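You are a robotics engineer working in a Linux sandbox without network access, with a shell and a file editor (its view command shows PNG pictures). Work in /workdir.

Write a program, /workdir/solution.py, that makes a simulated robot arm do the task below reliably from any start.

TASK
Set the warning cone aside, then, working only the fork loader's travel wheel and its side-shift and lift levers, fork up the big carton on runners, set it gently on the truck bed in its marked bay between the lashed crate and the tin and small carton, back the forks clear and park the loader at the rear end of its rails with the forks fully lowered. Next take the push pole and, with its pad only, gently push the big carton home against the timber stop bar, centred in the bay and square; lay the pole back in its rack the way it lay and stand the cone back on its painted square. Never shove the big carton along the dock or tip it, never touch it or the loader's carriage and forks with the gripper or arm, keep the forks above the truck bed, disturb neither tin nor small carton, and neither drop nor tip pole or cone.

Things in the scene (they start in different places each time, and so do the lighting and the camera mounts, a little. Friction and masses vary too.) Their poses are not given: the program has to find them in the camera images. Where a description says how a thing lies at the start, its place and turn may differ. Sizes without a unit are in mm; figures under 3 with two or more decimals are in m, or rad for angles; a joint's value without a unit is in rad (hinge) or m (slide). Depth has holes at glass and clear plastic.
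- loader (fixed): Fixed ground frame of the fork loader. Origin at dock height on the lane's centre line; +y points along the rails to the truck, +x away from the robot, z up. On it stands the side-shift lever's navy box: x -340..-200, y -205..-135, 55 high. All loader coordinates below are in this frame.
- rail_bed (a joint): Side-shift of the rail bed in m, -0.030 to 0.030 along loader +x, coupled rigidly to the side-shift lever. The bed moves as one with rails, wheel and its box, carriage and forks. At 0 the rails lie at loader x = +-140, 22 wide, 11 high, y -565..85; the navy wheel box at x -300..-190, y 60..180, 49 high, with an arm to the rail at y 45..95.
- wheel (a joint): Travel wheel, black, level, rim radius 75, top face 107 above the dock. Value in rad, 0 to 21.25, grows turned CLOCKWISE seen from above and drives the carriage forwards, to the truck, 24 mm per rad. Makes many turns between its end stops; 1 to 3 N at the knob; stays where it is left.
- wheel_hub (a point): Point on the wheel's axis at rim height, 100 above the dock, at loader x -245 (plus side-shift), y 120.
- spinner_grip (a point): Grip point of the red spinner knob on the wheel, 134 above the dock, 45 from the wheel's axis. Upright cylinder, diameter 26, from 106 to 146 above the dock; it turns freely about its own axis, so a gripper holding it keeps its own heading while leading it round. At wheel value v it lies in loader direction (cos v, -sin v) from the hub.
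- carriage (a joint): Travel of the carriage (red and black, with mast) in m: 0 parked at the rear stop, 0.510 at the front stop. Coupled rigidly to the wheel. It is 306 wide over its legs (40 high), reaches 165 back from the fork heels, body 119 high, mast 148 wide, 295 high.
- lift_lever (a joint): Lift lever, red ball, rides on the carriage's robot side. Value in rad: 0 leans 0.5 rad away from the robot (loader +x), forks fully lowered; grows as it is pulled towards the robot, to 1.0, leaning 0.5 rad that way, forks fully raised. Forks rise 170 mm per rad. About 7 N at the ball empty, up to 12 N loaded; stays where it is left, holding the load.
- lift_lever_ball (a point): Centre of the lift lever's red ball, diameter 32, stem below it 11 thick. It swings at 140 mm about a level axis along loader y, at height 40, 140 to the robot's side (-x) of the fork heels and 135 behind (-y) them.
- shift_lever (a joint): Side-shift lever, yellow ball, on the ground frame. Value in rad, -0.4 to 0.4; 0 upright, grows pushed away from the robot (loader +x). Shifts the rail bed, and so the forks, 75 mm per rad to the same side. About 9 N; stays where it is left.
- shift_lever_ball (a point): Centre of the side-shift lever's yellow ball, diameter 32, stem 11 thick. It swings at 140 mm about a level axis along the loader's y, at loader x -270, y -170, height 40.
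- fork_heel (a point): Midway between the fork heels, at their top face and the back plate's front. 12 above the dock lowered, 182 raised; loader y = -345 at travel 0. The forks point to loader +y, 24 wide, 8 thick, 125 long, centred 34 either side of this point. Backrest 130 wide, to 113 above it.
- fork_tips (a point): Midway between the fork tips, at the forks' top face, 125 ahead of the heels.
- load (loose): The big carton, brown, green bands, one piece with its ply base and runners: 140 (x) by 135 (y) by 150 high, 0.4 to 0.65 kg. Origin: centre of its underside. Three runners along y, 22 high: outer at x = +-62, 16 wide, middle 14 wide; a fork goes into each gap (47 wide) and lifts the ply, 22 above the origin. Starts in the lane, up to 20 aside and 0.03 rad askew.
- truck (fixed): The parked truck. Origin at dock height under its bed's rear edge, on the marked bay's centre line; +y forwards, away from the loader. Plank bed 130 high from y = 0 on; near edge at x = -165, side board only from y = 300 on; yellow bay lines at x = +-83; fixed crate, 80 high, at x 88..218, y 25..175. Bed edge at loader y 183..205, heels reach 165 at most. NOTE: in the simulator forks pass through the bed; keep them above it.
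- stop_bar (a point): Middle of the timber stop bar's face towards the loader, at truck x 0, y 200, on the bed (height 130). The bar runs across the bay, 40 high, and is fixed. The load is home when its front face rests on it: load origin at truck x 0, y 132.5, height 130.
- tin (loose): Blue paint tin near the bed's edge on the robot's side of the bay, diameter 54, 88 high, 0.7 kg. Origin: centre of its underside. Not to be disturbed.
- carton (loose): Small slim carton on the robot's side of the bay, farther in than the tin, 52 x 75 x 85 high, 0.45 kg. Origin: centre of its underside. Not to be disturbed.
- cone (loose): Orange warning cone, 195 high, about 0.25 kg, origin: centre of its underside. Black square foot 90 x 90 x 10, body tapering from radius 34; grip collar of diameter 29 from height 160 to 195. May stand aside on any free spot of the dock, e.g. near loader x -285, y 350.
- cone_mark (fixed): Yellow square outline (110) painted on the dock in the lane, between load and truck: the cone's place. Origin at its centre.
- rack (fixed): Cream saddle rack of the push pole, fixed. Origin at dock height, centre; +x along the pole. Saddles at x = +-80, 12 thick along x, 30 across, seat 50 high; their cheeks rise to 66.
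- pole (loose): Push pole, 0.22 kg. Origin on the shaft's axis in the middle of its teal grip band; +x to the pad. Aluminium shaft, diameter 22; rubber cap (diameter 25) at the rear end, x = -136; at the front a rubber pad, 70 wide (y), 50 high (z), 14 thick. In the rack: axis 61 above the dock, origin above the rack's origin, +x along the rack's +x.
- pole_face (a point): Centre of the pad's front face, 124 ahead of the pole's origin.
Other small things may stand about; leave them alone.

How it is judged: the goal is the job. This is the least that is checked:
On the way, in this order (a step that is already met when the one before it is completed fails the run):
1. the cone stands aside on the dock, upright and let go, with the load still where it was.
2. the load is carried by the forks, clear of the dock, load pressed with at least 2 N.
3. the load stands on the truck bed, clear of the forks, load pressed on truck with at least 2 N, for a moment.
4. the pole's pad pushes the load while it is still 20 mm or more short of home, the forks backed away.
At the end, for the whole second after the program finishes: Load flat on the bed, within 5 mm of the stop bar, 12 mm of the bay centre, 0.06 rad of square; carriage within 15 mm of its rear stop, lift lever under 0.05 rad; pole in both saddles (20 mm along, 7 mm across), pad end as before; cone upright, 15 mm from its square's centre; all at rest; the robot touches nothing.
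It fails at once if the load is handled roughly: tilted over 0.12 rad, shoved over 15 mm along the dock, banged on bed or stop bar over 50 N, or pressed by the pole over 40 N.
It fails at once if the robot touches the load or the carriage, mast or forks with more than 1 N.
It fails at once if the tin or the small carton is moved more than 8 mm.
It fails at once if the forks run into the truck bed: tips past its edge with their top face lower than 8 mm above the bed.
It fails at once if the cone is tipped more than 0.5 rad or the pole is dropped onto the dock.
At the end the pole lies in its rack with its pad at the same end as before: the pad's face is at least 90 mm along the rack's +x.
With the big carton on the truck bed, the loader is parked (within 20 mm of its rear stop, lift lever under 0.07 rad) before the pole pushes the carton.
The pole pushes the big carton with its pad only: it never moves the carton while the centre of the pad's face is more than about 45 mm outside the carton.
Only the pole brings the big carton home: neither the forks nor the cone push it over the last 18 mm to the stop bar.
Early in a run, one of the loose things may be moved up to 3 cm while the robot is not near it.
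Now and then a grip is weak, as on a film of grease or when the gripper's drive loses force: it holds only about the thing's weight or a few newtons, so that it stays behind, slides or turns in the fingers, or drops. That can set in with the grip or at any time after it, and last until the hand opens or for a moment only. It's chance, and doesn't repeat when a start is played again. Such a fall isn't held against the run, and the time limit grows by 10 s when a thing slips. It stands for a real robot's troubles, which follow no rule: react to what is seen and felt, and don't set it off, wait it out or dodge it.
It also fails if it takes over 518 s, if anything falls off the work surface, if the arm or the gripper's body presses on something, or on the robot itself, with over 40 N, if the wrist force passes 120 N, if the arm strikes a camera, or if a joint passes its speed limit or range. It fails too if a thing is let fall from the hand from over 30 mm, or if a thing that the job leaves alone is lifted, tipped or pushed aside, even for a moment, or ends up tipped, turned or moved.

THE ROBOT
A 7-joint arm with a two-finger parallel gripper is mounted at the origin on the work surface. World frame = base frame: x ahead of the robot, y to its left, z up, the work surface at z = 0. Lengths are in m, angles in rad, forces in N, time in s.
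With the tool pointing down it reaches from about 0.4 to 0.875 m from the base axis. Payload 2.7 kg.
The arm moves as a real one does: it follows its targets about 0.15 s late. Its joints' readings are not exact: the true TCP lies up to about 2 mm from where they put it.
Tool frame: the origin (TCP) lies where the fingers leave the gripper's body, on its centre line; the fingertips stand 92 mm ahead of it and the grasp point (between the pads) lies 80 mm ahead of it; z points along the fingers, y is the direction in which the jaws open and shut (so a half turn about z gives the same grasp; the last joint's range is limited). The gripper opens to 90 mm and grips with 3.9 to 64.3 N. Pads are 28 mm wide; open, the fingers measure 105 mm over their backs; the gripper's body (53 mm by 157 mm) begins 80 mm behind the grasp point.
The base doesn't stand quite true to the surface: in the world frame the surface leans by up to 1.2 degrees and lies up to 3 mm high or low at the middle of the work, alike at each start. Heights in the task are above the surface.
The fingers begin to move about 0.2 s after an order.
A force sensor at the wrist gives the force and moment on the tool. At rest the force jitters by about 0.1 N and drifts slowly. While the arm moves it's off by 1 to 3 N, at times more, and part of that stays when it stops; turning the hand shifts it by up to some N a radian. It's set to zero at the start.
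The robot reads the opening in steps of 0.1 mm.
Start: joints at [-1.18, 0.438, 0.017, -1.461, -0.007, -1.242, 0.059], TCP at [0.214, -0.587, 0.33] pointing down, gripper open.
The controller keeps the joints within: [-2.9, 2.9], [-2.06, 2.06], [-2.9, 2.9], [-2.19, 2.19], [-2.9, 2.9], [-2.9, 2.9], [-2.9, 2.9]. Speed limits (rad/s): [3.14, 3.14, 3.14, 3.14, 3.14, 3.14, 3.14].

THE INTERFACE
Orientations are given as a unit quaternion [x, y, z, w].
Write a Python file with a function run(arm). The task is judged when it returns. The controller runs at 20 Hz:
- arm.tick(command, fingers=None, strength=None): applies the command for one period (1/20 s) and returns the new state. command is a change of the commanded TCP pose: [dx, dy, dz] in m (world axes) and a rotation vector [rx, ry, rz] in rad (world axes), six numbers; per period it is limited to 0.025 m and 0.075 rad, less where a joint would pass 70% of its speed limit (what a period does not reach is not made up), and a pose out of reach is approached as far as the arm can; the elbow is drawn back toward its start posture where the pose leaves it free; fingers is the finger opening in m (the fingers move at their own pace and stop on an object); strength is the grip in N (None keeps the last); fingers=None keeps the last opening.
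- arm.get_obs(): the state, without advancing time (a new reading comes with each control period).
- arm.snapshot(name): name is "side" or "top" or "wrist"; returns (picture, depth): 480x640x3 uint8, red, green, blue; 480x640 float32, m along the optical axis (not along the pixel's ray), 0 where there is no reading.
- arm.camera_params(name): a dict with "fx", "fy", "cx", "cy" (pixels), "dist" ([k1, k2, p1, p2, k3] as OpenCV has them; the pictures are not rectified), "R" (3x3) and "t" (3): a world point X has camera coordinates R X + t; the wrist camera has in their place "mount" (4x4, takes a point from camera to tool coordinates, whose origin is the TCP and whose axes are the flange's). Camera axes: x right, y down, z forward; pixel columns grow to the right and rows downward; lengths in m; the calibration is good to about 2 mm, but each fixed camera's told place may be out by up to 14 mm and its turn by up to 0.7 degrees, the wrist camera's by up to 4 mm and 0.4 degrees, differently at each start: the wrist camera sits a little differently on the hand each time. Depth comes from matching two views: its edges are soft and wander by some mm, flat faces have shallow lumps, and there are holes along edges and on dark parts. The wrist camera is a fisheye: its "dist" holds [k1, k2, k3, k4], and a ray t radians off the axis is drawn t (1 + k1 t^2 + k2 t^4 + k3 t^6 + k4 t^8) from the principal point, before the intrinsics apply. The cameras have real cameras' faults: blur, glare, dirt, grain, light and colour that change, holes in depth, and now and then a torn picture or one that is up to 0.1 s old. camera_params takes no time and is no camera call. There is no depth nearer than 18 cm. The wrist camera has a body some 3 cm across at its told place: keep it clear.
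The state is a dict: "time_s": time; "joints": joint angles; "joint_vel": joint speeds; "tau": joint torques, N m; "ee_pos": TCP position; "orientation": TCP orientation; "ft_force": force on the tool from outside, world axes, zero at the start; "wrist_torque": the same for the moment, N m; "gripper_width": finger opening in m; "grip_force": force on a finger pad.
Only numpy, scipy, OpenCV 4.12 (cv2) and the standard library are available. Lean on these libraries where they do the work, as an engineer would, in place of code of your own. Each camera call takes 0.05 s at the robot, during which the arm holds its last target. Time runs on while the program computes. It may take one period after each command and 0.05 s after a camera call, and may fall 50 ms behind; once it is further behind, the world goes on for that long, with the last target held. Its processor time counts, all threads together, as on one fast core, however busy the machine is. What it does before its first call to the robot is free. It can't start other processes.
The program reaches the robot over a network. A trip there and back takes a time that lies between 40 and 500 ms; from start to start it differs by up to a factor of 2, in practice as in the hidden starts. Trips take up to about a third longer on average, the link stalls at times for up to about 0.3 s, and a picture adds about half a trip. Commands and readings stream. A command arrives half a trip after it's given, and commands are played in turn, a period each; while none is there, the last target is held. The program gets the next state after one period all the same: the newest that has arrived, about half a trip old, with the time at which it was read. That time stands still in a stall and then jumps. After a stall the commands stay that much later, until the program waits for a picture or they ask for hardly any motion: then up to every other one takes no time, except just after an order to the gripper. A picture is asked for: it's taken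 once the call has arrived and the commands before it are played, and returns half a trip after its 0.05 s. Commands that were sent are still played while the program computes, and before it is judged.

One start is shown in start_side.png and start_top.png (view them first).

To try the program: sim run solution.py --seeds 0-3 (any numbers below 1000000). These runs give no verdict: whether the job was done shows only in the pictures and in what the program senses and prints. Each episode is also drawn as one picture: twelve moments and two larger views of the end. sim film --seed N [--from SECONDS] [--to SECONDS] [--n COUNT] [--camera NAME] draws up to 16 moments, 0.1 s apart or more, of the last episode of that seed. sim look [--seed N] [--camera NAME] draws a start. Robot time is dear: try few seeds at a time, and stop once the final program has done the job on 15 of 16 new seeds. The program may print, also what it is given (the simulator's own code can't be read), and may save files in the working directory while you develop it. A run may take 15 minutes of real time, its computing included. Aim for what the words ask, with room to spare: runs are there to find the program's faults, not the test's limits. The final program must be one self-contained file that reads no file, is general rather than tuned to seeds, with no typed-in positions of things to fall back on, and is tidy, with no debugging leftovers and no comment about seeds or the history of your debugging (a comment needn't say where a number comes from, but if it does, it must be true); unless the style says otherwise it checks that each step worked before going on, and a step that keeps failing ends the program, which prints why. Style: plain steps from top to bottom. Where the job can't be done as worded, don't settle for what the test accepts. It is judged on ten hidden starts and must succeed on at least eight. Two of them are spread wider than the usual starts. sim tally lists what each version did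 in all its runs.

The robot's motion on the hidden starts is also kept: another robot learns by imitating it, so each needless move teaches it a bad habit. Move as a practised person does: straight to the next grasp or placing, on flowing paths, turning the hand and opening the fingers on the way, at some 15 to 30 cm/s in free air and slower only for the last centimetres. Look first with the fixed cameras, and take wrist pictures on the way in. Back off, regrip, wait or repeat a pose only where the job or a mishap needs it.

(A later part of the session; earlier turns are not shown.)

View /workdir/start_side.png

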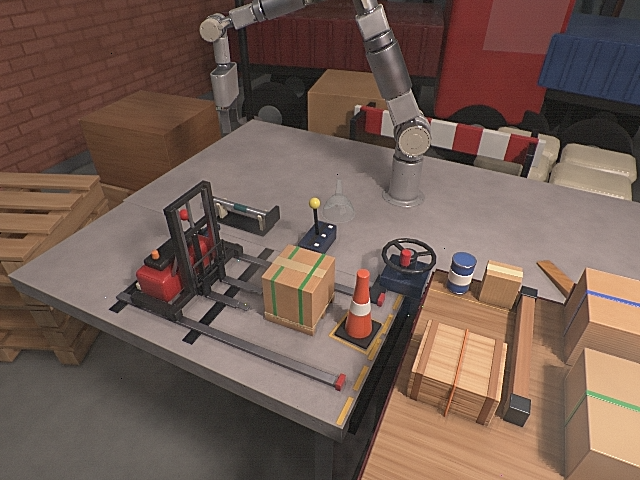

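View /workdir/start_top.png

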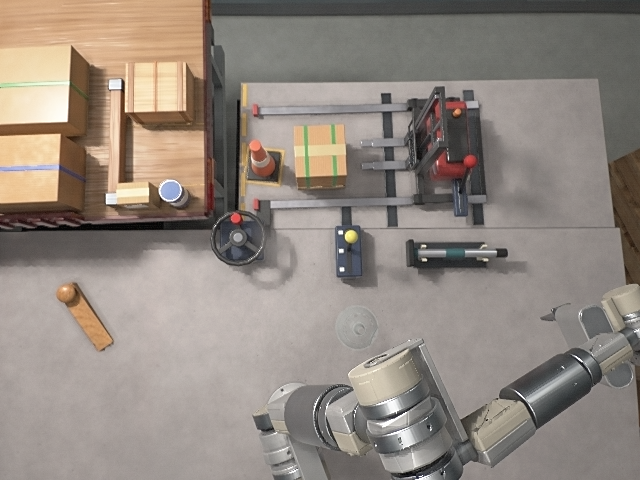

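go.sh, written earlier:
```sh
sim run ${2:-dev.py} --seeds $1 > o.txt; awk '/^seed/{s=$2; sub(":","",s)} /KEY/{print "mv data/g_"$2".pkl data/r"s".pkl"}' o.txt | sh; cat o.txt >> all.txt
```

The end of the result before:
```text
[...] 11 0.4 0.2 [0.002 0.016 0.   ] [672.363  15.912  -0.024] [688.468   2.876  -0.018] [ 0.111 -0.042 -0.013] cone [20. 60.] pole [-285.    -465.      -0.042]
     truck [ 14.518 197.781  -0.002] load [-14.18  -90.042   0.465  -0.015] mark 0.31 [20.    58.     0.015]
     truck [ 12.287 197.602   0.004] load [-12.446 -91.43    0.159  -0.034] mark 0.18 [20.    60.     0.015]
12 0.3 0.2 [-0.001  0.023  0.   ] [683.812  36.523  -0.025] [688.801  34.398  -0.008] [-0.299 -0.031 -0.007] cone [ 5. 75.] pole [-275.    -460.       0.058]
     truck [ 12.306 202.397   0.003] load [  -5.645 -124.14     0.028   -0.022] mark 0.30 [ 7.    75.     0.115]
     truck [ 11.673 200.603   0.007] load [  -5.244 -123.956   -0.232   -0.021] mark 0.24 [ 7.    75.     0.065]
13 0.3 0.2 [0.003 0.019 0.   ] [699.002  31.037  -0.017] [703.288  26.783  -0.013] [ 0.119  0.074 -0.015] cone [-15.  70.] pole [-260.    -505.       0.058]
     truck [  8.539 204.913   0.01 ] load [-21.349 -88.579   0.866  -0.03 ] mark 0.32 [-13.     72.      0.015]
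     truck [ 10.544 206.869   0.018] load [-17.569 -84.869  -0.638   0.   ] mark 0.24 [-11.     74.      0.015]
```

```bash
cd /workdir; time sh go.sh 0; cat o.txt
cat > pl.py <<'E'
import pickle,sys,cv2,numpy as np
d=pickle.load(open(f'data/r{sys.argv[1]}.pkl','rb'));L=d['log']
t=np.array([l[3]['time_s'] for l in L]);a=float(sys.argv[2]) if len(sys.argv)>2 else 0;b=float(sys.argv[3]) if len(sys.argv)>3 else t[-1]
g=lambda k:np.array([l[3][k] for l in L]);m=(t>=a)&(t<=b)
F=g('ft_force');F=F-np.median(F,0);T=g('wrist_torque');P=g('ee_pos')*1000
rows=[('force',F),('torque',T-np.median(T,0)),('width,grip',np.c_[g('gripper_width')*1000,g('grip_force')]),('pos',P-P[m].mean(0)),('j4',g('joints')[:,[3]])]
out=[]
for n,Y in rows:
    H=400 if n=='force' else 100 if n=='j4' else 220;I=np.full((H,1900,3),255,np.uint8);Y=Y[m];lo,hi=Y.min()-1e-3,Y.max()+1e-3
    fx=lambda t:(t-a)/(b-a)*1850+45;fy=lambda y:H-12-(y-lo)/(hi-lo)*(H-20)
    st=10**np.floor(np.log10((hi-lo)/2));st*=5 if (hi-lo)/st>15 else 1
    for y in np.arange(np.ceil(lo/st)*st,hi,st):cv2.line(I,(45,int(fy(y))),(1900,int(fy(y))),(220,)*3);cv2.putText(I,'%.3g'%round(y,3),(0,int(fy(y))),0,.4,0)
    for x in np.arange(np.ceil(a),b,5 if b-a>40 else 1):cv2.line(I,(int(fx(x)),0),(int(fx(x)),H),(220,)*3);cv2.putText(I,'%g'%x,(int(fx(x)),H-2),0,.4,0)
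    for y,c in zip(Y.T,((0,0,255),(0,160,0),(255,0,0))):cv2.polylines(I,[np.c_[fx(t[m]),fy(y)].astype(np.int32)],False,c)
    cv2.putText(I,n,(60,15),0,.5,0);out.append(I)
cv2.imwrite('pics/p.png',np.vstack(out))
E
python3 pl.py 0; cp $(ls -t pics/film* | head -1) pics/f.png
```

View /workdir/pics/p.png

View /workdir/pics/f.png

```text
seed 0: ran (129.59 s, 1.63 s of it while the program computed)
  peaks (forces smoothed over 0.04 s; joint_speed as a share of its limit): {'wrist_N': 41.86, 'joint_speed': 0.25}
  printed:
    2.1  look side (0, 1, 2) [696.827   0.143 -18.206  -0.027] [-0.02   0.002 -0.017] cpu 0.06
    2.2  look top (0, 1, 2) [704.679   3.441  -4.248  -0.038] [ 0.003 -0.006 -0.033] cpu 0.06
    2.3 truck [  1.77  205.895   0.     -0.025   0.      0.   ] load [ 11.804 -89.746   0.125   0.008   0.      0.   ] cone [-20.  60.   0.   0.   0.   0.] pole [-295.    -395.       0.      -0.042    0.       0.   ]
    6.8  look wrist () [695.554   3.465  -8.255  -0.034] [ 0.003 -0.006 -0.033] cpu 0.05
    6.8 truck [  2.919 202.62    0.     -0.026   0.      0.   ] cone [-18.15   56.939   0.      0.      0.      0.   ] mark (0.36001989245414734, array([-18.15 ,  56.939,   0.   ,   0.015,   0.   ,   0.   ]))
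    17.8  look wrist (0,) [699.368   2.102  -6.19   -0.035] [-0.014 -0.006 -0.033] cpu 0.09
    17.8 load [ 12.815 -89.068   0.024   0.016   0.      0.   ]
    24.1  look wrist (1,) [694.594   3.381  -6.548  -0.036] [ 0.171 -0.006 -0.033] cpu 0.08
    24.9  look side (0,) [695.865   1.238 -18.465  -0.027] [ 0.167 -0.006 -0.033] cpu 0.08
    25.0 load [ 12.536 -90.439   0.193   0.001   0.      0.   ] 0.02361213305704979 mark (0.3935607373714447, array([-18.15 ,  58.939,   0.   ,   0.015,   0.   ,   0.   ]))
    35.6  look wrist (2, 1) [699.989   1.466  -5.856  -0.037] [0.167 7.164 0.002] cpu 0.10
    43.4  look wrist (0,) [695.671   5.287  -6.045  -0.028] [0.178 7.164 0.97 ] cpu 0.06
    44.2  look side () [695.011   4.006 -18.184  -0.024] [0.178 7.164 0.97 ] cpu 0.07
    44.2 load [ 12.93  -87.827 137.846   0.007   0.      0.   ]
    50.5  look wrist (1,) [702.291   0.463  -8.762  -0.039] [0.062 7.271 0.97 ] cpu 0.07
    62.4  look wrist (2, 1) [702.406  -0.055  -7.219  -0.045] [ 0.062 21.062  0.859] cpu 0.07
    68.5  look wrist (1, 2) [701.607  -0.949  -7.36   -0.043] [ 0.062 21.066  0.822] cpu 0.10
    69.3  look side () [703.313   1.123 -18.153  -0.027] [ 0.062 21.066  0.822] cpu 0.08
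    69.3 load [ -0.401  41.707 130.516   0.037   0.      0.   ]
    84.9  look wrist (2, 1) [710.291   1.406  -5.427  -0.037] [0.062 0.197 0.825] cpu 0.10
    92.4  look wrist () [707.554  -0.893  -5.715  -0.039] [0.062 0.197 0.005] cpu 0.05
    92.4 pole [-303.986 -397.45    60.571   -0.008    0.       0.   ] 4359 [-301.216 -397.286    0.      -0.008    0.       0.   ] 561
    95.8  look top (2, 1) [713.245   2.951  -4.08   -0.036] [0.062 0.011 0.036] cpu 0.11
    96.0 top [ -4.877 205.249   0.     -0.023   0.      0.   ] [  8.459  43.787 129.981   0.045   0.      0.   ] (0.2802782356739044, array([-26.15 ,  58.939,   0.   ,   0.065,   0.   ,   0.   ]))
    96.8  look side (2, 1) [705.827   0.47  -18.096  -0.028] [ 0.062 -0.     0.037] cpu 0.09
    96.8 side [ -8.278 205.162   0.     -0.028   0.      0.   ] [  8.141  39.466 130.642   0.036   0.      0.   ] (0.3738623857498169, array([-30.15 ,  56.939,   0.   ,   0.065,   0.   ,   0.   ]))
    101.2  look wrist () [705.665   2.836  -8.243  -0.035] [ 0.062 -0.     0.037] cpu 0.05
    101.3 mark (0.24065929651260376, array([-26.15 ,  56.939,   0.   ,   0.065,   0.   ,   0.   ]))
    114.4  look top () [714.563   2.629  -4.391  -0.038] [ 0.062 -0.     0.037] cpu 0.08
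    114.4 top [ -7.862 206.049   0.     -0.022   0.      0.   ] [ 14.903 133.652 130.105  -0.002   0.      0.   ]
    115.1  look side () [705.698   0.355 -18.351  -0.026] [ 0.062 -0.     0.037] cpu 0.07
    115.2 side [ -7.576 204.998   0.     -0.03    0.      0.   ] [ 11.586 135.818 130.114   0.007   0.      0.   ]
    127.9  look wrist () [705.96    3.869  -7.047  -0.031] [ 0.062 -0.     0.037] cpu 0.04
    128.0 cone [-14.488  56.583   0.      0.      0.      0.   ] (0.398174911737442, array([-28.15 ,  54.939,   0.   ,   0.015,   0.   ,   0.   ]))
    KEY 36861
seed 0 drawn, picture: /workdir/pics/film_16_0.png
1 run

real	1m41.873s
user	0m0.042s
sys	0m0.004s
```

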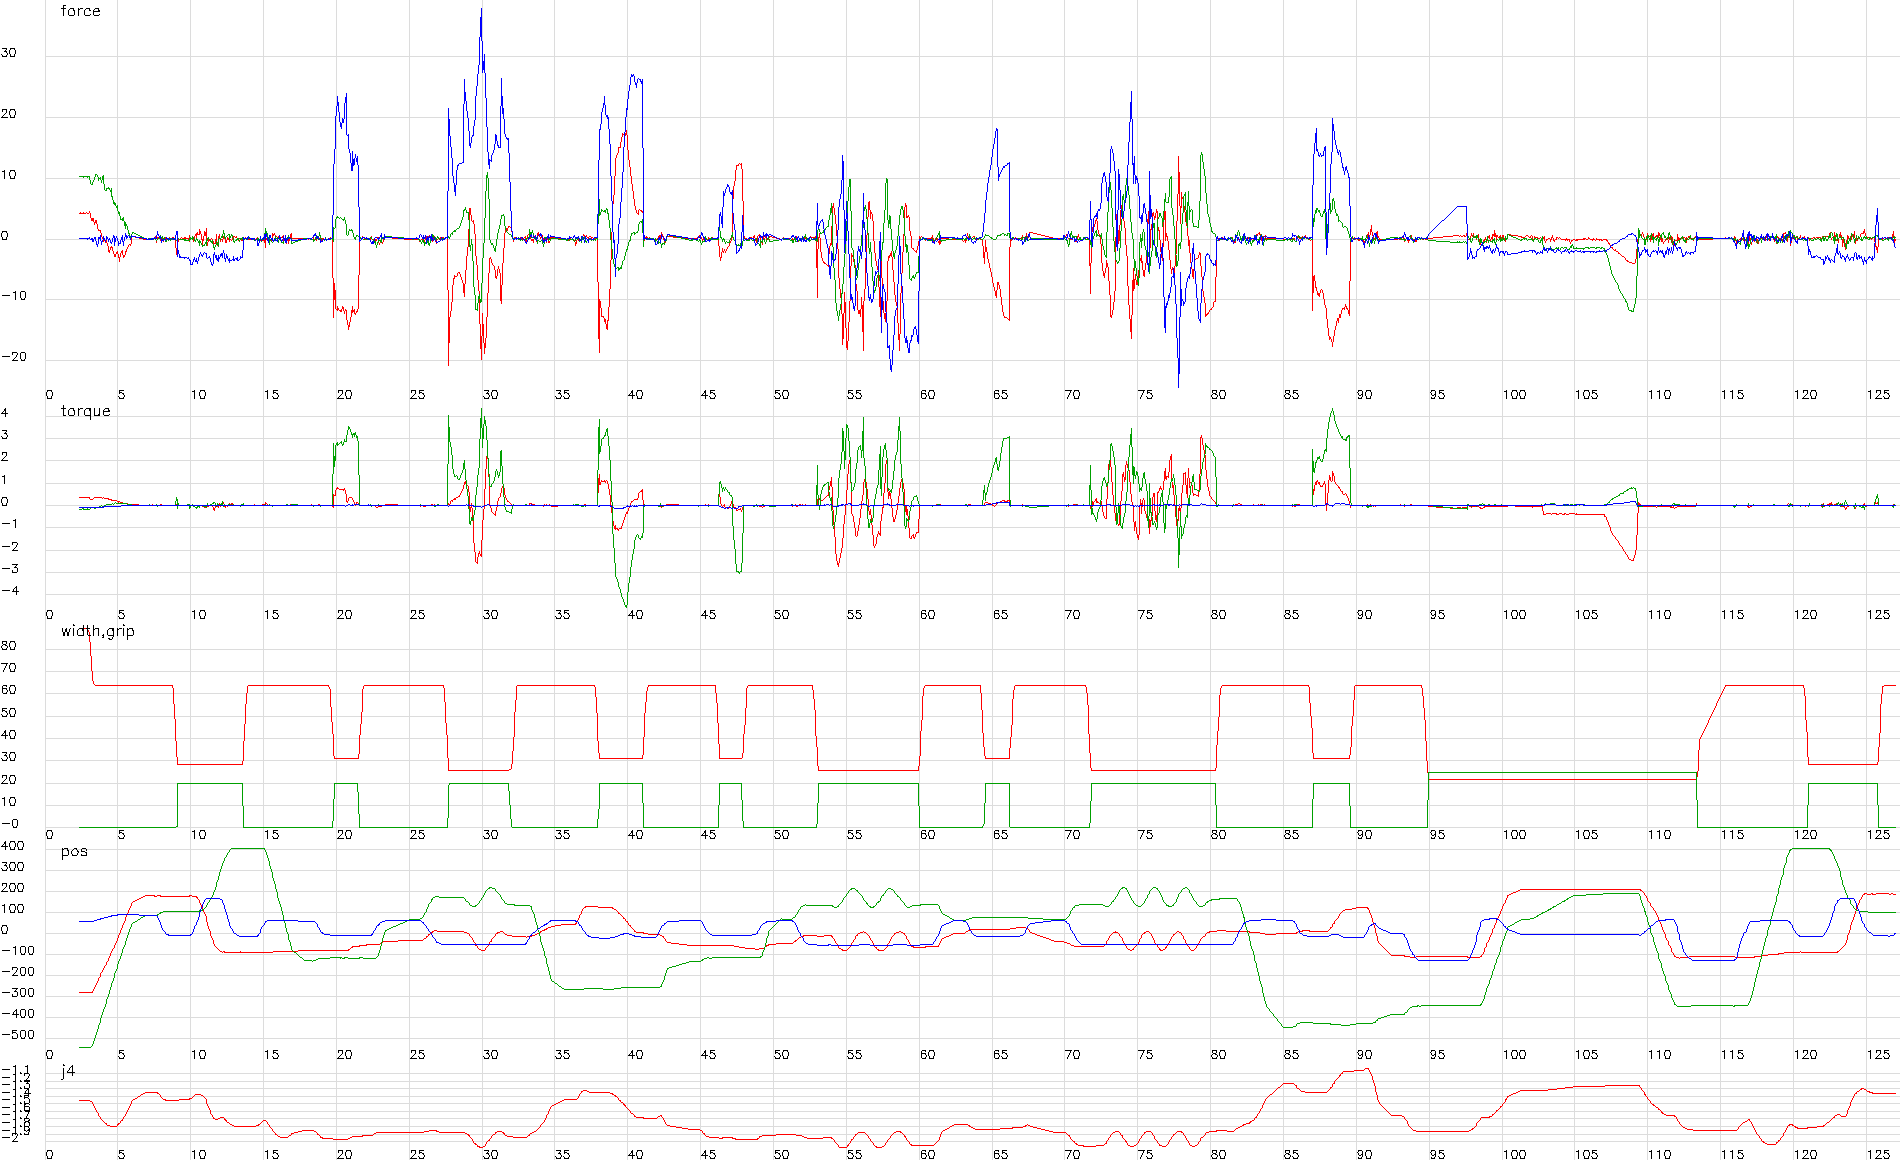

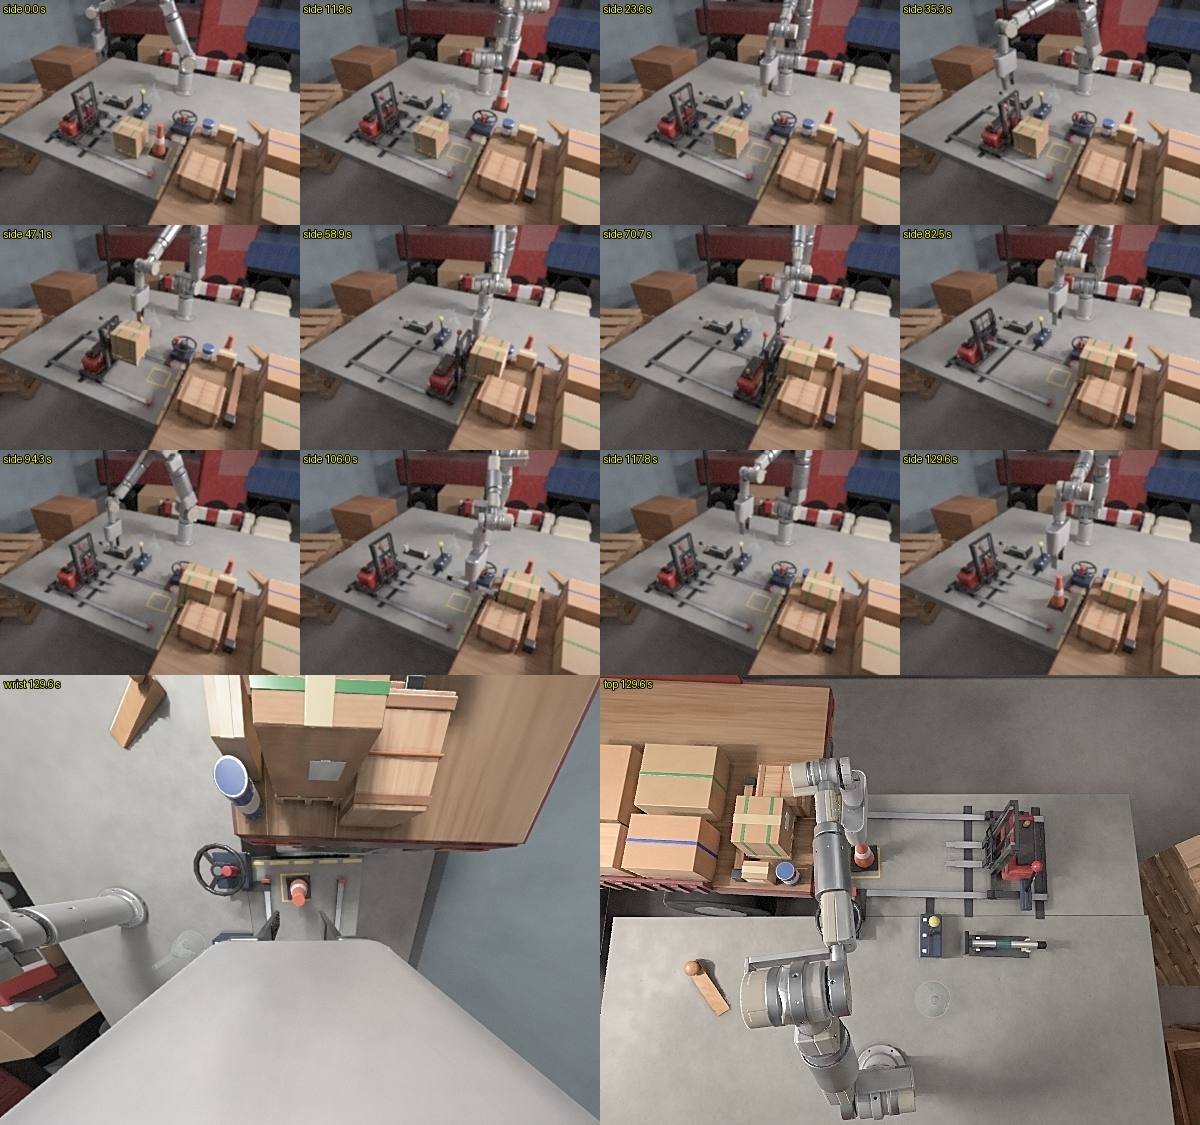

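```bash
cd /workdir; cat > tr.py <<'E'
import pickle,sys,numpy as np,solution as S
from scipy.spatial.transform import Rotation as R
np.set_printoptions(precision=1,suppress=True,linewidth=220,formatter={'float':'{:7.1f}'.format})
d=pickle.load(open(f'data/r{sys.argv[1]}.pkl','rb'));L=d['log'];F0=np.median([l[3]['ft_force'] for l in L],0);lv=R.from_quat(d['looks'][0][6])
for w in sys.argv[3:]:
    a,b=map(float,w.split('-'));print(w);fr=[l[4] for l in d['looks'] if l[1]=='wrist' and d['pics'][l[0]][2]['time_s']<a][-1]
    for p,f,s,o in [l for l in L if a<l[3]['time_s']<b][::int(sys.argv[2])]:
        z=R.from_quat(o['orientation']).apply([0,0,1]);g=S.into(fr,lv.apply(o['ee_pos']*1000+80*z))
        print('%.2f'%o['time_s'],'cmd',S.into(fr,lv.apply(p*1000))-[0,0,80],'got',g,'tilt',lv.apply(z)[:2]*1000,'F',o['ft_force']-F0,'w %.1f g %.1f'%(o['gripper_width']*1000,o['grip_force']))
E
python3 tr.py 0 2 19.2-22 37.3-41.5 45.8-48.2 63.9-66.6;python3 tr.py 0 3 71-77;  python3 tr.py 0 6 106.5-109.6
```

```text
19.2-22
19.23 cmd [ -272.0  -170.0   182.0] got [ -272.2  -170.5   184.4] tilt [   -0.9     1.0] F [   -0.2     0.2     0.1] w 64.0 g 0.0
19.33 cmd [ -272.0  -170.0   182.0] got [ -272.0  -170.4   183.4] tilt [   -0.2     1.3] F [   -0.2    -0.1    -0.2] w 64.0 g 0.0
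19.41 cmd [ -272.0  -170.0   182.0] got [ -271.9  -170.2   183.1] tilt [    0.0     1.6] F [   -0.1    -0.1    -0.0] w 64.0 g 0.0
19.48 cmd [ -272.0  -170.0   182.0] got [ -271.9  -170.1   182.9] tilt [    0.0     2.0] F [   -0.0    -0.0    -0.1] w 64.0 g 0.0
19.60 cmd [ -272.0  -170.0   182.0] got [ -271.8  -169.8   182.5] tilt [   -0.3     2.8] F [    0.3     0.1     0.0] w 58.4 g 0.0
19.72 cmd [ -272.0  -170.0   182.0] got [ -271.9  -169.5   182.1] tilt [   -0.8     3.7] F [    0.0     0.0     0.3] w 45.1 g 0.0
19.82 cmd [ -272.0  -170.0   182.0] got [ -274.2  -169.7   181.3] tilt [   -5.8     5.2] F [  -12.8     1.9    11.1] w 33.3 g 5.9
19.91 cmd [ -271.9  -170.0   182.0] got [ -274.3  -169.8   181.2] tilt [   -6.1     5.3] F [   -9.5     2.0    16.3] w 31.2 g 20.0
20.02 cmd [ -270.8  -170.0   182.0] got [ -274.1  -169.8   181.1] tilt [   -6.4     5.4] F [  -11.7     3.5    21.4] w 31.2 g 20.0
20.11 cmd [ -267.3  -170.0   182.0] got [ -274.0  -169.8   181.1] tilt [   -6.7     5.4] F [  -11.1     3.5    23.5] w 31.2 g 20.0
20.21 cmd [ -261.4  -170.0   181.7] got [ -274.0  -169.8   181.1] tilt [   -6.9     5.5] F [  -11.8     3.4    19.3] w 31.2 g 20.0
20.31 cmd [ -254.8  -170.0   181.2] got [ -273.9  -169.8   181.1] tilt [   -7.0     5.6] F [  -12.0     3.5    18.7] w 31.2 g 20.0
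20.39 cmd [ -249.5  -170.0   180.5] got [ -273.8  -169.8   181.1] tilt [   -7.0     5.6] F [  -11.1     3.2    19.8] w 31.2 g 20.0
20.53 cmd [ -246.9  -170.0   180.1] got [ -273.8  -169.8   181.1] tilt [   -7.2     5.6] F [  -12.2     3.5    20.4] w 31.2 g 20.0
20.62 cmd [ -246.2  -170.0   180.0] got [ -273.6  -169.8   181.1] tilt [   -7.5     5.6] F [  -11.7     2.8    22.6] w 31.2 g 20.0
20.73 cmd [ -246.2  -170.0   180.0] got [ -273.5  -169.7   181.1] tilt [   -8.7     5.9] F [  -12.9     0.9    17.3] w 31.2 g 20.0
20.80 cmd [ -246.2  -170.0   180.0] got [ -272.0  -169.7   181.1] tilt [  -10.7     6.5] F [  -14.6     0.8    17.3] w 31.2 g 20.0
20.87 cmd [ -246.2  -170.0   180.0] got [ -268.9  -169.7   180.7] tilt [  -11.8     6.6] F [  -14.1     1.5    14.6] w 31.2 g 20.0
21.02 cmd [ -246.2  -170.0   180.0] got [ -259.8  -169.7   179.4] tilt [  -12.0     5.7] F [  -12.5     1.5    11.3] w 31.2 g 20.0
21.12 cmd [ -246.2  -170.0   180.0] got [ -256.0  -169.7   178.9] tilt [  -11.3     5.5] F [  -12.1     1.4    14.5] w 31.2 g 20.0
21.23 cmd [ -246.2  -170.0   180.0] got [ -254.4  -169.7   178.7] tilt [  -10.8     5.9] F [  -11.6     0.3    12.3] w 31.2 g 20.0
21.33 cmd [ -246.2  -170.0   180.0] got [ -254.0  -169.7   178.6] tilt [  -10.6     6.6] F [  -12.4    -0.0    13.9] w 31.2 g 20.0
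21.38 cmd [ -246.2  -170.0   180.0] got [ -253.9  -169.6   178.6] tilt [  -10.6     6.6] F [  -12.0     0.5    12.8] w 31.2 g 20.0
21.52 cmd [ -246.2  -170.0   180.0] got [ -253.5  -169.7   178.4] tilt [  -10.8     6.5] F [  -11.1     0.4    10.9] w 31.3 g 12.8
21.62 cmd [ -246.2  -170.0   180.0] got [ -251.1  -168.9   178.4] tilt [   -5.9     6.2] F [    0.1     0.2    -0.2] w 38.6 g 0.0
21.71 cmd [ -246.2  -170.0   180.7] got [ -249.1  -168.3   179.0] tilt [   -3.4     6.4] F [   -0.0     0.0    -0.1] w 49.1 g 0.0
21.82 cmd [ -246.2  -170.0   184.7] got [ -247.7  -168.9   179.8] tilt [   -1.9     4.6] F [    0.4     0.1     0.1] w 61.1 g 0.0
21.91 cmd [ -246.2  -170.0   193.7] got [ -247.1  -169.4   180.1] tilt [   -1.4     3.6] F [    0.1    -0.1     0.3] w 63.6 g 0.0
37.3-41.5
37.32 cmd [  -60.6  -308.1   165.0] got [  -58.5  -307.0   172.9] tilt [    2.6     0.6] F [    0.0    -0.3    -0.2] w 64.0 g 0.0
37.38 cmd [  -60.6  -308.1   165.0] got [  -58.6  -306.1   170.2] tilt [    1.8     1.0] F [    0.4    -0.1     0.1] w 64.0 g 0.0
37.52 cmd [  -60.6  -308.1   165.0] got [  -58.9  -305.7   167.0] tilt [    1.2     1.5] F [    0.1    -0.2    -0.1] w 64.0 g 0.0
37.63 cmd [  -60.6  -308.1   165.0] got [  -59.5  -306.7   166.4] tilt [    0.8     1.4] F [    0.1    -0.3    -0.0] w 64.0 g 0.0
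37.71 cmd [  -60.6  -308.1   165.0] got [  -59.9  -307.3   166.0] tilt [    0.4     1.5] F [    0.0    -0.1     0.2] w 64.0 g 0.0
37.83 cmd [  -60.6  -308.1   165.0] got [  -60.3  -307.9   165.5] tilt [   -0.3     1.9] F [    0.0     0.0     0.2] w 54.7 g 0.0
37.94 cmd [  -60.6  -308.1   165.0] got [  -60.5  -308.1   165.1] tilt [   -0.8     2.2] F [    0.0     0.0     0.3] w 42.2 g 0.0
38.03 cmd [  -60.6  -308.1   165.0] got [  -64.2  -308.5   164.5] tilt [   -9.9     3.5] F [  -18.6     6.6    18.0] w 31.3 g 9.8
38.12 cmd [  -60.6  -308.1   165.0] got [  -64.3  -309.2   164.5] tilt [   -9.9     2.9] F [  -10.4     4.0    18.1] w 31.2 g 20.0
38.21 cmd [  -61.8  -308.1   165.6] got [  -64.2  -309.3   164.5] tilt [  -10.2     2.9] F [  -12.7     4.9    20.6] w 31.2 g 20.0
38.34 cmd [  -65.5  -308.1   167.5] got [  -64.3  -309.8   164.4] tilt [  -10.5     2.2] F [  -12.8     4.6    22.2] w 31.2 g 20.0
38.42 cmd [  -72.0  -308.1   170.5] got [  -64.2  -310.1   164.4] tilt [  -10.6     1.9] F [  -13.6     4.7    23.4] w 31.2 g 20.0
38.53 cmd [  -79.7  -308.1   173.6] got [  -64.2  -310.3   164.4] tilt [  -10.6     1.9] F [  -14.7     5.0    20.4] w 31.2 g 20.0
38.62 cmd [  -87.7  -308.1   176.2] got [  -64.2  -310.5   164.5] tilt [  -10.6     1.6] F [  -13.5     4.2    20.4] w 31.2 g 20.0
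38.70 cmd [  -95.8  -308.1   178.4] got [  -64.2  -310.4   164.5] tilt [  -10.6     1.7] F [  -12.7     3.8    19.4] w 31.2 g 20.0
38.82 cmd [ -104.0  -308.1   180.0] got [  -64.3  -310.4   164.6] tilt [   -9.5     1.7] F [   -5.4     0.5    12.3] w 31.2 g 20.0
38.94 cmd [ -112.4  -308.1   181.2] got [  -65.1  -310.3   165.0] tilt [   -2.9     0.1] F [    4.0    -2.6     4.2] w 31.2 g 20.0
39.02 cmd [ -120.7  -308.1   181.8] got [  -67.8  -310.3   166.5] tilt [   -0.2    -1.0] F [    6.5    -3.6    -0.5] w 31.2 g 20.0
39.13 cmd [ -129.1  -308.1   182.0] got [  -73.4  -310.2   169.8] tilt [    5.2    -3.3] F [   12.7    -4.1    -6.2] w 31.2 g 20.0
39.21 cmd [ -137.5  -308.1   181.7] got [  -77.4  -309.8   172.0] tilt [    7.4    -4.4] F [   13.5    -4.9    -3.1] w 31.2 g 20.0
39.33 cmd [ -145.9  -308.1   180.8] got [  -85.5  -309.0   176.0] tilt [   10.1    -5.7] F [   14.2    -4.8     0.3] w 31.2 g 20.0
39.44 cmd [ -154.2  -308.1   179.5] got [  -92.4  -307.8   178.9] tilt [   13.6    -5.3] F [   15.1    -5.0     3.2] w 31.2 g 20.0
39.52 cmd [ -162.4  -308.1   177.6] got [  -97.2  -307.0   180.7] tilt [   16.0    -5.3] F [   15.6    -4.8     5.1] w 31.2 g 20.0
39.63 cmd [ -170.4  -308.1   175.3] got [ -104.8  -306.0   183.2] tilt [   20.1    -5.7] F [   17.4    -3.9     9.8] w 31.2 g 20.0
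39.73 cmd [ -178.3  -308.1   172.5] got [ -111.9  -306.0   185.0] tilt [   23.2    -6.8] F [   17.2    -3.5    14.5] w 31.2 g 20.0
39.77 cmd [ -185.1  -308.1   169.6] got [ -114.9  -306.0   185.7] tilt [   24.5    -7.4] F [   16.9    -3.1    16.3] w 31.2 g 20.0
39.92 cmd [ -189.3  -308.1   167.7] got [ -125.5  -306.2   187.4] tilt [   29.3    -9.4] F [   17.8    -1.8    21.4] w 31.0 g 20.0
40.01 cmd [ -190.7  -308.1   166.9] got [ -132.7  -306.2   186.8] tilt [   28.4    -9.6] F [   15.5    -1.5    22.3] w 31.2 g 20.0
40.13 cmd [ -190.9  -308.1   166.8] got [ -144.5  -306.4   184.7] tilt [   24.8    -9.0] F [   12.3    -0.2    24.9] w 31.2 g 20.0
40.20 cmd [ -190.9  -308.1   166.8] got [ -150.6  -306.5   183.3] tilt [   23.3    -8.7] F [   11.3    -0.1    26.1] w 31.2 g 20.0
40.33 cmd [ -190.9  -308.1   166.8] got [ -161.9  -306.6   179.9] tilt [   20.0    -8.0] F [    8.6     1.0    26.8] w 31.2 g 20.0
40.42 cmd [ -190.9  -308.1   166.8] got [ -170.3  -306.7   176.7] tilt [   16.8    -7.2] F [    6.1     1.1    26.7] w 31.2 g 20.0
40.54 cmd [ -190.9  -308.1   166.8] got [ -177.6  -306.8   173.5] tilt [   13.3    -6.2] F [    5.1     0.9    25.8] w 31.2 g 20.0
40.62 cmd [ -190.9  -308.1   166.8] got [ -180.3  -306.9   172.2] tilt [   11.7    -5.7] F [    4.3     1.1    25.2] w 31.2 g 20.0
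40.71 cmd [ -190.9  -308.1   166.8] got [ -181.4  -306.9   171.7] tilt [   11.3    -5.5] F [    4.1     1.4    26.4] w 31.2 g 20.0
40.82 cmd [ -190.9  -308.1   166.8] got [ -181.5  -306.9   171.6] tilt [   11.8    -5.7] F [    4.8     2.7    26.3] w 31.2 g 20.0
40.92 cmd [ -190.9  -308.1   166.8] got [ -181.6  -307.0   171.5] tilt [   11.7    -5.6] F [    4.7     2.7    25.6] w 31.2 g 20.0
41.04 cmd [ -190.9  -308.1   166.8] got [ -182.9  -306.8   170.3] tilt [    9.7    -4.7] F [    4.7    -1.2     3.8] w 33.8 g 2.3
41.12 cmd [ -190.9  -308.1   167.0] got [ -186.4  -305.9   168.1] tilt [    3.9    -1.7] F [   -0.2    -0.0     0.6] w 42.3 g 0.0
41.23 cmd [ -190.9  -308.1   169.0] got [ -188.4  -305.9   166.9] tilt [    1.6     0.5] F [    0.3     0.0     0.1] w 55.0 g 0.0
41.27 cmd [ -190.9  -308.1   175.5] got [ -188.8  -306.4   167.0] tilt [    1.7     0.5] F [    0.3     0.0    -0.1] w 59.8 g 0.0
41.41 cmd [ -190.9  -308.1   186.5] got [ -190.1  -307.6   167.1] tilt [    0.7     0.9] F [    0.2     0.0    -0.0] w 63.7 g 0.0
45.8-48.2
45.82 cmd [ -245.2  -170.0   179.8] got [ -245.4  -170.5   181.5] tilt [   -0.7     0.7] F [    0.0    -0.0     0.0] w 64.0 g 0.0
45.88 cmd [ -245.2  -170.0   179.8] got [ -245.3  -170.5   181.1] tilt [   -0.2     0.9] F [    0.0    -0.1     0.1] w 64.0 g 0.0
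45.99 cmd [ -245.2  -170.0   179.8] got [ -245.2  -170.3   180.9] tilt [    0.2     1.2] F [    0.0     0.0     0.1] w 64.0 g 0.0
46.12 cmd [ -245.2  -170.0   179.8] got [ -245.3  -170.2   180.8] tilt [    0.0     1.5] F [    0.0    -0.0     0.2] w 53.9 g 0.0
46.16 cmd [ -245.2  -170.0   179.8] got [ -245.4  -170.2   180.7] tilt [   -0.1     1.6] F [    0.1     0.0     0.0] w 50.1 g 0.0
46.33 cmd [ -245.2  -170.0   179.8] got [ -247.1  -170.3   180.2] tilt [   -3.4     2.4] F [   -2.2     2.6     3.7] w 31.2 g 20.0
46.42 cmd [ -245.5  -170.0   179.9] got [ -247.1  -170.2   180.2] tilt [   -3.4     2.4] F [   -2.8     0.2     3.1] w 31.2 g 20.0
46.52 cmd [ -247.2  -170.0   180.1] got [ -247.2  -170.2   180.2] tilt [   -3.3     2.0] F [   -1.5    -0.5     2.7] w 31.2 g 20.0
46.62 cmd [ -251.0  -170.0   180.7] got [ -247.1  -170.2   180.2] tilt [   -3.4     1.7] F [   -1.7    -0.2     7.2] w 31.2 g 20.0
46.67 cmd [ -255.9  -170.0   181.3] got [ -247.1  -170.2   180.2] tilt [   -3.3     1.7] F [   -2.3    -0.7     8.0] w 31.2 g 20.0
46.81 cmd [ -259.5  -170.0   181.6] got [ -247.2  -170.2   180.2] tilt [   -2.9     1.8] F [   -1.6    -0.5     8.7] w 31.2 g 20.0
46.92 cmd [ -261.1  -170.0   181.7] got [ -247.1  -170.2   180.2] tilt [   -2.5     1.7] F [   -1.2    -0.6     8.8] w 31.2 g 20.0
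47.00 cmd [ -261.4  -170.0   181.7] got [ -247.2  -170.2   180.2] tilt [   -2.3     1.7] F [   -0.9    -0.5     8.0] w 31.2 g 20.0
47.11 cmd [ -261.4  -170.0   181.7] got [ -247.2  -170.2   180.2] tilt [   -1.7     1.9] F [   -0.3     0.2     7.3] w 31.2 g 20.0
47.22 cmd [ -261.4  -170.0   181.7] got [ -247.3  -170.2   180.2] tilt [    1.0     1.9] F [    4.9     0.9     5.7] w 31.2 g 20.0
47.33 cmd [ -261.4  -170.0   181.7] got [ -248.9  -170.3   180.5] tilt [    6.2     0.7] F [    9.0    -0.3     2.1] w 31.2 g 20.0
47.41 cmd [ -261.4  -170.0   181.7] got [ -250.8  -170.2   180.9] tilt [    9.0     0.3] F [   11.0    -0.7    -0.6] w 31.2 g 20.0
47.49 cmd [ -261.4  -170.0   181.7] got [ -251.9  -170.2   181.1] tilt [   10.9    -0.0] F [   12.2    -1.3    -2.4] w 31.2 g 20.0
47.61 cmd [ -261.4  -170.0   181.7] got [ -252.6  -170.3   181.2] tilt [   11.4    -0.4] F [   12.1    -1.0    -1.8] w 31.2 g 20.0
47.70 cmd [ -261.4  -170.0   181.7] got [ -252.7  -170.3   181.3] tilt [   11.4    -0.6] F [   12.3    -1.0    -1.2] w 31.2 g 20.0
47.82 cmd [ -261.4  -170.0   181.7] got [ -252.8  -170.3   181.3] tilt [   11.4    -0.7] F [   12.4    -1.4    -1.6] w 31.2 g 20.0
47.92 cmd [ -261.4  -170.0   181.7] got [ -254.5  -170.3   180.9] tilt [    8.2     0.0] F [    1.9     0.2     0.8] w 35.2 g 0.5
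47.99 cmd [ -261.4  -170.0   181.9] got [ -258.1  -170.3   179.6] tilt [    0.9     1.8] F [    0.4     0.1    -0.2] w 43.3 g 0.0
48.12 cmd [ -261.4  -170.0   183.9] got [ -260.5  -170.2   180.1] tilt [   -1.7     2.5] F [   -0.1    -0.1    -0.2] w 58.0 g 0.0
63.9-66.6
63.91 cmd [ -184.6    25.5   173.1] got [ -184.7    25.9   175.9] tilt [   -0.2     1.5] F [    0.0     0.1    -0.2] w 64.0 g 0.0
64.02 cmd [ -184.6    25.5   173.1] got [ -184.6    26.6   174.6] tilt [    0.3     1.8] F [   -0.0     0.1     0.0] w 64.0 g 0.0
64.12 cmd [ -184.6    25.5   173.1] got [ -184.6    27.2   174.3] tilt [    0.5     2.2] F [    0.1     0.1     0.3] w 64.0 g 0.0
64.22 cmd [ -184.6    25.5   173.1] got [ -184.6    27.1   174.2] tilt [    0.5     2.6] F [    0.0     0.0     0.3] w 62.0 g 0.0
64.30 cmd [ -184.6    25.5   173.1] got [ -184.6    26.7   174.0] tilt [    0.3     2.8] F [   -0.2    -0.1     0.3] w 53.9 g 0.0
64.37 cmd [ -184.6    25.5   173.1] got [ -184.7    26.5   173.9] tilt [    0.0     2.9] F [   -0.2    -0.1     0.5] w 46.1 g 0.0
64.53 cmd [ -184.6    25.5   173.1] got [ -185.4    26.1   173.4] tilt [   -1.7     3.3] F [   -0.3     0.8     5.2] w 31.2 g 20.0
64.61 cmd [ -184.4    25.5   173.1] got [ -185.3    26.1   173.4] tilt [   -1.8     3.5] F [   -1.6     0.6     7.1] w 31.2 g 20.0
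64.70 cmd [ -183.4    25.5   173.5] got [ -185.3    26.1   173.4] tilt [   -1.9     3.8] F [   -2.8     0.5     8.7] w 31.2 g 20.0
64.82 cmd [ -181.1    25.5   174.3] got [ -185.3    26.1   173.4] tilt [   -2.1     4.0] F [   -4.3     0.3    10.7] w 31.2 g 20.0
64.92 cmd [ -178.3    25.5   175.3] got [ -185.3    26.1   173.4] tilt [   -2.2     4.2] F [   -5.6     0.3    12.4] w 31.2 g 20.0
65.01 cmd [ -176.3    25.5   175.9] got [ -185.3    26.1   173.3] tilt [   -2.3     4.4] F [   -6.6     0.1    13.7] w 31.2 g 20.0
65.11 cmd [ -175.5    25.5   176.1] got [ -185.3    26.1   173.3] tilt [   -2.4     4.6] F [   -7.6    -0.2    15.2] w 31.2 g 20.0
65.22 cmd [ -175.4    25.5   176.2] got [ -185.2    26.1   173.3] tilt [   -2.6     4.9] F [   -8.9    -0.0    17.0] w 31.2 g 20.0
65.28 cmd [ -175.4    25.5   176.2] got [ -185.2    26.1   173.3] tilt [   -2.7     5.0] F [   -9.6     0.1    18.1] w 31.2 g 20.0
65.40 cmd [ -175.4    25.5   176.2] got [ -185.3    26.1   173.3] tilt [   -3.6     5.5] F [   -7.3     0.6    14.2] w 31.2 g 20.0
65.50 cmd [ -175.4    25.5   176.2] got [ -184.7    26.1   173.6] tilt [   -6.1     5.8] F [   -7.9     0.6    10.7] w 31.2 g 20.0
65.57 cmd [ -175.4    25.5   176.2] got [ -183.9    26.1   173.9] tilt [   -7.8     5.8] F [   -8.9     0.7    10.8] w 31.2 g 20.0
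65.57 cmd [ -175.4    25.5   176.2] got [ -183.9    26.1   173.9] tilt [   -7.8     5.8] F [   -8.9     0.7    10.8] w 31.2 g 20.0
65.83 cmd [ -175.4    25.5   176.2] got [ -183.2    26.1   174.1] tilt [  -13.2     6.1] F [  -12.8     0.8    12.0] w 31.2 g 20.0
65.88 cmd [ -175.4    25.5   176.2] got [ -183.2    26.1   174.0] tilt [  -13.4     6.2] F [  -12.9     0.7    11.8] w 31.2 g 20.0
66.01 cmd [ -175.4    25.5   176.2] got [ -183.2    26.1   174.1] tilt [  -13.6     6.3] F [  -13.0     0.6    12.1] w 31.2 g 20.0
66.08 cmd [ -175.4    25.5   176.2] got [ -183.2    26.1   174.1] tilt [  -13.6     6.4] F [  -13.1     0.9    12.4] w 31.2 g 20.0
66.22 cmd [ -175.4    25.5   176.2] got [ -182.6    26.1   174.1] tilt [  -12.5     5.8] F [   -2.6     0.5     2.4] w 33.1 g 1.2
66.32 cmd [ -175.4    25.5   176.2] got [ -179.6    25.9   174.7] tilt [   -6.4     4.6] F [   -0.2     0.1     0.0] w 43.1 g 0.0
66.42 cmd [ -175.4    25.5   176.9] got [ -177.8    25.7   175.5] tilt [   -3.7     3.6] F [    0.1     0.0    -0.1] w 55.0 g 0.0
66.51 cmd [ -175.4    25.5   180.9] got [ -176.8    25.5   176.0] tilt [   -2.2     3.0] F [    0.1    -0.1    -0.1] w 62.5 g 0.0
71-77
71.03 cmd [ -267.4    84.0   136.0] got [ -267.4    83.7   143.7] tilt [    0.7    -0.7] F [    0.2    -0.2    -0.3] w 64.0 g 0.0
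71.12 cmd [ -267.4    84.0   136.0] got [ -267.3    84.3   139.9] tilt [    0.4    -0.7] F [   -0.0    -0.1    -0.2] w 64.0 g 0.0
71.34 cmd [ -267.4    84.0   136.0] got [ -267.5    86.0   137.1] tilt [    0.2     2.0] F [    0.0     0.2     0.1] w 64.0 g 0.0
71.47 cmd [ -267.4    84.0   136.0] got [ -267.5    84.7   137.0] tilt [    0.2     1.7] F [    0.2    -0.2     0.2] w 62.6 g 0.0
71.63 cmd [ -267.4    84.0   136.0] got [ -267.7    84.1   136.8] tilt [   -0.2     1.6] F [    0.0     0.0     0.1] w 46.1 g 0.0
71.78 cmd [ -267.4    84.0   136.0] got [ -268.5    83.9   136.5] tilt [   -1.9     1.8] F [   -8.9    -0.5     6.3] w 28.2 g 3.7
71.92 cmd [ -266.8    83.6   136.0] got [ -268.0    83.8   136.6] tilt [   -0.2     1.8] F [    1.8    -0.3    -1.2] w 25.7 g 20.0
72.08 cmd [ -259.8    79.4   136.0] got [ -268.0    83.7   136.5] tilt [   -0.1     1.3] F [    2.9     1.0     3.8] w 25.7 g 20.0
72.21 cmd [ -242.4    75.0   136.0] got [ -268.1    83.7   136.5] tilt [   -0.1     1.3] F [    2.8     0.6     3.3] w 25.7 g 20.0
72.36 cmd [ -222.6    78.6   136.0] got [ -268.0    83.7   136.5] tilt [   -0.2     1.7] F [    0.6     0.4     4.8] w 25.7 g 20.0
72.50 cmd [ -206.4    90.5   136.0] got [ -267.9    83.7   136.5] tilt [   -0.5     2.0] F [   -2.1     0.9     7.3] w 25.7 g 20.0
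72.66 cmd [ -197.0   108.2   136.0] got [ -265.4    82.5   136.4] tilt [   -2.0     1.0] F [   -5.9    -1.4    10.6] w 25.7 g 20.0
72.83 cmd [ -196.1   128.2   136.0] got [ -251.4    77.9   136.5] tilt [   -2.3     0.1] F [   -4.7    -3.0     9.1] w 25.7 g 20.0
72.97 cmd [ -204.1   146.7   136.0] got [ -232.0    78.8   136.5] tilt [   -0.6     2.6] F [   -4.8     5.8     6.2] w 25.7 g 20.0
73.12 cmd [ -219.3   159.8   136.0] got [ -216.8    86.2   136.4] tilt [   -4.4     3.5] F [  -10.5     9.4    11.9] w 25.7 g 20.0
73.28 cmd [ -238.7   165.0   136.0] got [ -204.6   100.6   136.2] tilt [   -8.3     4.3] F [  -12.1     3.3    14.6] w 25.7 g 20.0
73.44 cmd [ -258.4   161.2   136.0] got [ -199.5   117.9   136.2] tilt [   -5.8     2.1] F [   -7.6    -2.9    10.4] w 25.7 g 20.0
73.53 cmd [ -274.6   149.2   136.0] got [ -200.1   128.3   136.3] tilt [   -2.9     0.3] F [    4.0    -3.5    -0.7] w 25.7 g 20.0
73.68 cmd [ -283.9   131.5   136.0] got [ -207.2   147.4   136.0] tilt [   -2.6    -0.8] F [   -0.8    -3.9    11.4] w 25.7 g 20.0
73.89 cmd [ -284.5   111.4   136.0] got [ -228.9   164.1   136.1] tilt [    3.2     3.8] F [    5.2     2.3     4.1] w 25.7 g 20.0
74.03 cmd [ -276.4    93.0   136.0] got [ -248.3   166.7   136.1] tilt [    3.2     5.9] F [    3.5     7.3     3.5] w 25.7 g 20.0
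74.16 cmd [ -261.1    80.0   136.0] got [ -264.7   162.1   136.1] tilt [    0.5     5.8] F [   -0.1     7.7     6.5] w 25.7 g 20.0
74.33 cmd [ -241.6    75.0   136.0] got [ -281.1   148.0   136.1] tilt [   -3.8     5.3] F [   -6.1     9.0    10.5] w 25.7 g 20.0
74.38 cmd [ -222.0    78.9   136.0] got [ -285.0   141.2   136.1] tilt [   -6.8     4.8] F [   -9.8     8.2    14.3] w 25.7 g 20.0
74.63 cmd [ -205.9    91.0   136.0] got [ -283.8   106.0   136.3] tilt [  -10.8     0.6] F [   -8.6     0.3    15.3] w 25.7 g 20.0
74.78 cmd [ -196.8   108.9   136.0] got [ -272.6    89.6   136.4] tilt [   -6.3    -0.6] F [   -7.9    -5.2    13.6] w 25.7 g 20.0
74.93 cmd [ -196.3   129.0   136.0] got [ -261.2    81.8   136.5] tilt [   -4.5    -1.2] F [   -7.5    -5.7    10.4] w 25.7 g 20.0
75.09 cmd [ -204.6   147.3   136.0] got [ -241.5    77.5   136.5] tilt [   -2.3    -2.7] F [   -4.0    -5.1     5.7] w 25.7 g 20.0
75.23 cmd [ -220.0   160.1   136.0] got [ -223.0    81.5   136.5] tilt [   -0.6    -0.8] F [   -3.8    -0.3     3.8] w 25.7 g 20.0
75.38 cmd [ -239.5   165.0   136.0] got [ -207.4    93.4   136.4] tilt [   -2.7     0.9] F [   -5.9     1.6     5.5] w 25.7 g 20.0
75.53 cmd [ -259.1   160.9   136.0] got [ -198.9   109.1   136.3] tilt [   -2.9     3.5] F [   -4.7    -1.4     4.8] w 25.7 g 20.0
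75.69 cmd [ -275.1   148.7   136.0] got [ -197.8   129.9   136.3] tilt [    0.3     2.3] F [    2.0    -3.7    -3.0] w 25.7 g 20.0
75.83 cmd [ -284.1   130.7   136.0] got [ -205.0   147.9   136.0] tilt [   -1.5     0.7] F [   -4.5    -5.7    11.1] w 25.7 g 20.0
75.99 cmd [ -284.4   110.6   136.0] got [ -220.8   161.8   136.1] tilt [    0.2     1.6] F [    3.4    -1.2     2.6] w 25.7 g 20.0
76.13 cmd [ -275.9    92.4   136.0] got [ -241.1   167.1   136.1] tilt [    0.5     4.3] F [    3.3     2.6    -0.8] w 25.7 g 20.0
76.28 cmd [ -260.4    79.7   136.0] got [ -262.2   162.7   136.2] tilt [   -1.9     2.4] F [    4.9    -3.0    -1.7] w 25.7 g 20.0
76.42 cmd [ -240.9    75.0   136.0] got [ -276.0   151.9   136.3] tilt [   -1.8     1.8] F [    1.4     3.3    -3.1] w 25.7 g 20.0
76.53 cmd [ -221.3    79.3   136.0] got [ -283.7   139.5   136.4] tilt [   -2.1     1.0] F [   -0.2     4.2    -4.2] w 25.7 g 20.0
76.72 cmd [ -205.4    91.6   136.0] got [ -285.9   112.0   136.5] tilt [   -4.9     0.3] F [   -3.6     2.1    -1.1] w 25.7 g 20.0
76.89 cmd [ -196.6   109.6   136.0] got [ -276.1    92.2   136.8] tilt [    2.0     4.6] F [    3.9     7.5   -15.4] w 25.7 g 20.0
106.5-109.6
106.55 cmd [    1.4   144.9   180.0] got [    1.4   142.1   180.9] tilt [    0.2     1.8] F [   -0.1    -1.4    -2.0] w 21.6 g 25.0
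106.83 cmd [    1.4   146.1   180.0] got [    1.4   143.2   180.9] tilt [    0.2     1.8] F [   -0.1    -1.4    -2.1] w 21.6 g 25.0
107.14 cmd [    1.5   147.3   180.0] got [    1.4   144.1   180.9] tilt [    0.0     1.3] F [   -0.2    -2.3    -2.0] w 21.6 g 25.0
107.42 cmd [    1.5   148.5   180.0] got [    1.4   144.2   181.0] tilt [   -0.4     0.1] F [   -1.0    -4.7    -1.3] w 21.6 g 25.0
107.76 cmd [    1.5   149.7   180.0] got [    1.4   144.3   181.0] tilt [   -1.0    -1.3] F [   -1.8    -6.8    -0.7] w 21.6 g 25.0
108.06 cmd [    1.6   150.9   180.0] got [    1.3   144.4   181.0] tilt [   -1.6    -2.5] F [   -2.4    -8.2    -0.4] w 21.6 g 25.0
108.30 cmd [    1.6   151.6   180.0] got [    1.2   144.4   181.0] tilt [   -2.2    -3.4] F [   -2.8    -9.4     0.0] w 21.6 g 25.0
108.63 cmd [    1.4   146.9   180.0] got [    1.2   144.6   181.1] tilt [   -2.9    -4.6] F [   -3.7   -11.0     0.6] w 21.6 g 25.0
108.94 cmd [   -3.0   109.0   182.1] got [    1.1   144.6   181.1] tilt [   -3.5    -5.5] F [   -4.0   -12.0     0.8] w 21.6 g 25.0
109.24 cmd [  -31.6    42.0   198.6] got [    1.2   144.5   181.1] tilt [   -3.2    -5.6] F [   -2.7    -8.8     0.2] w 21.6 g 25.0
109.53 cmd [  -64.5   -29.5   217.8] got [   -1.9   123.7   178.2] tilt [   -6.1     3.8] F [    0.6     0.7    -2.8] w 21.6 g 25.0
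```

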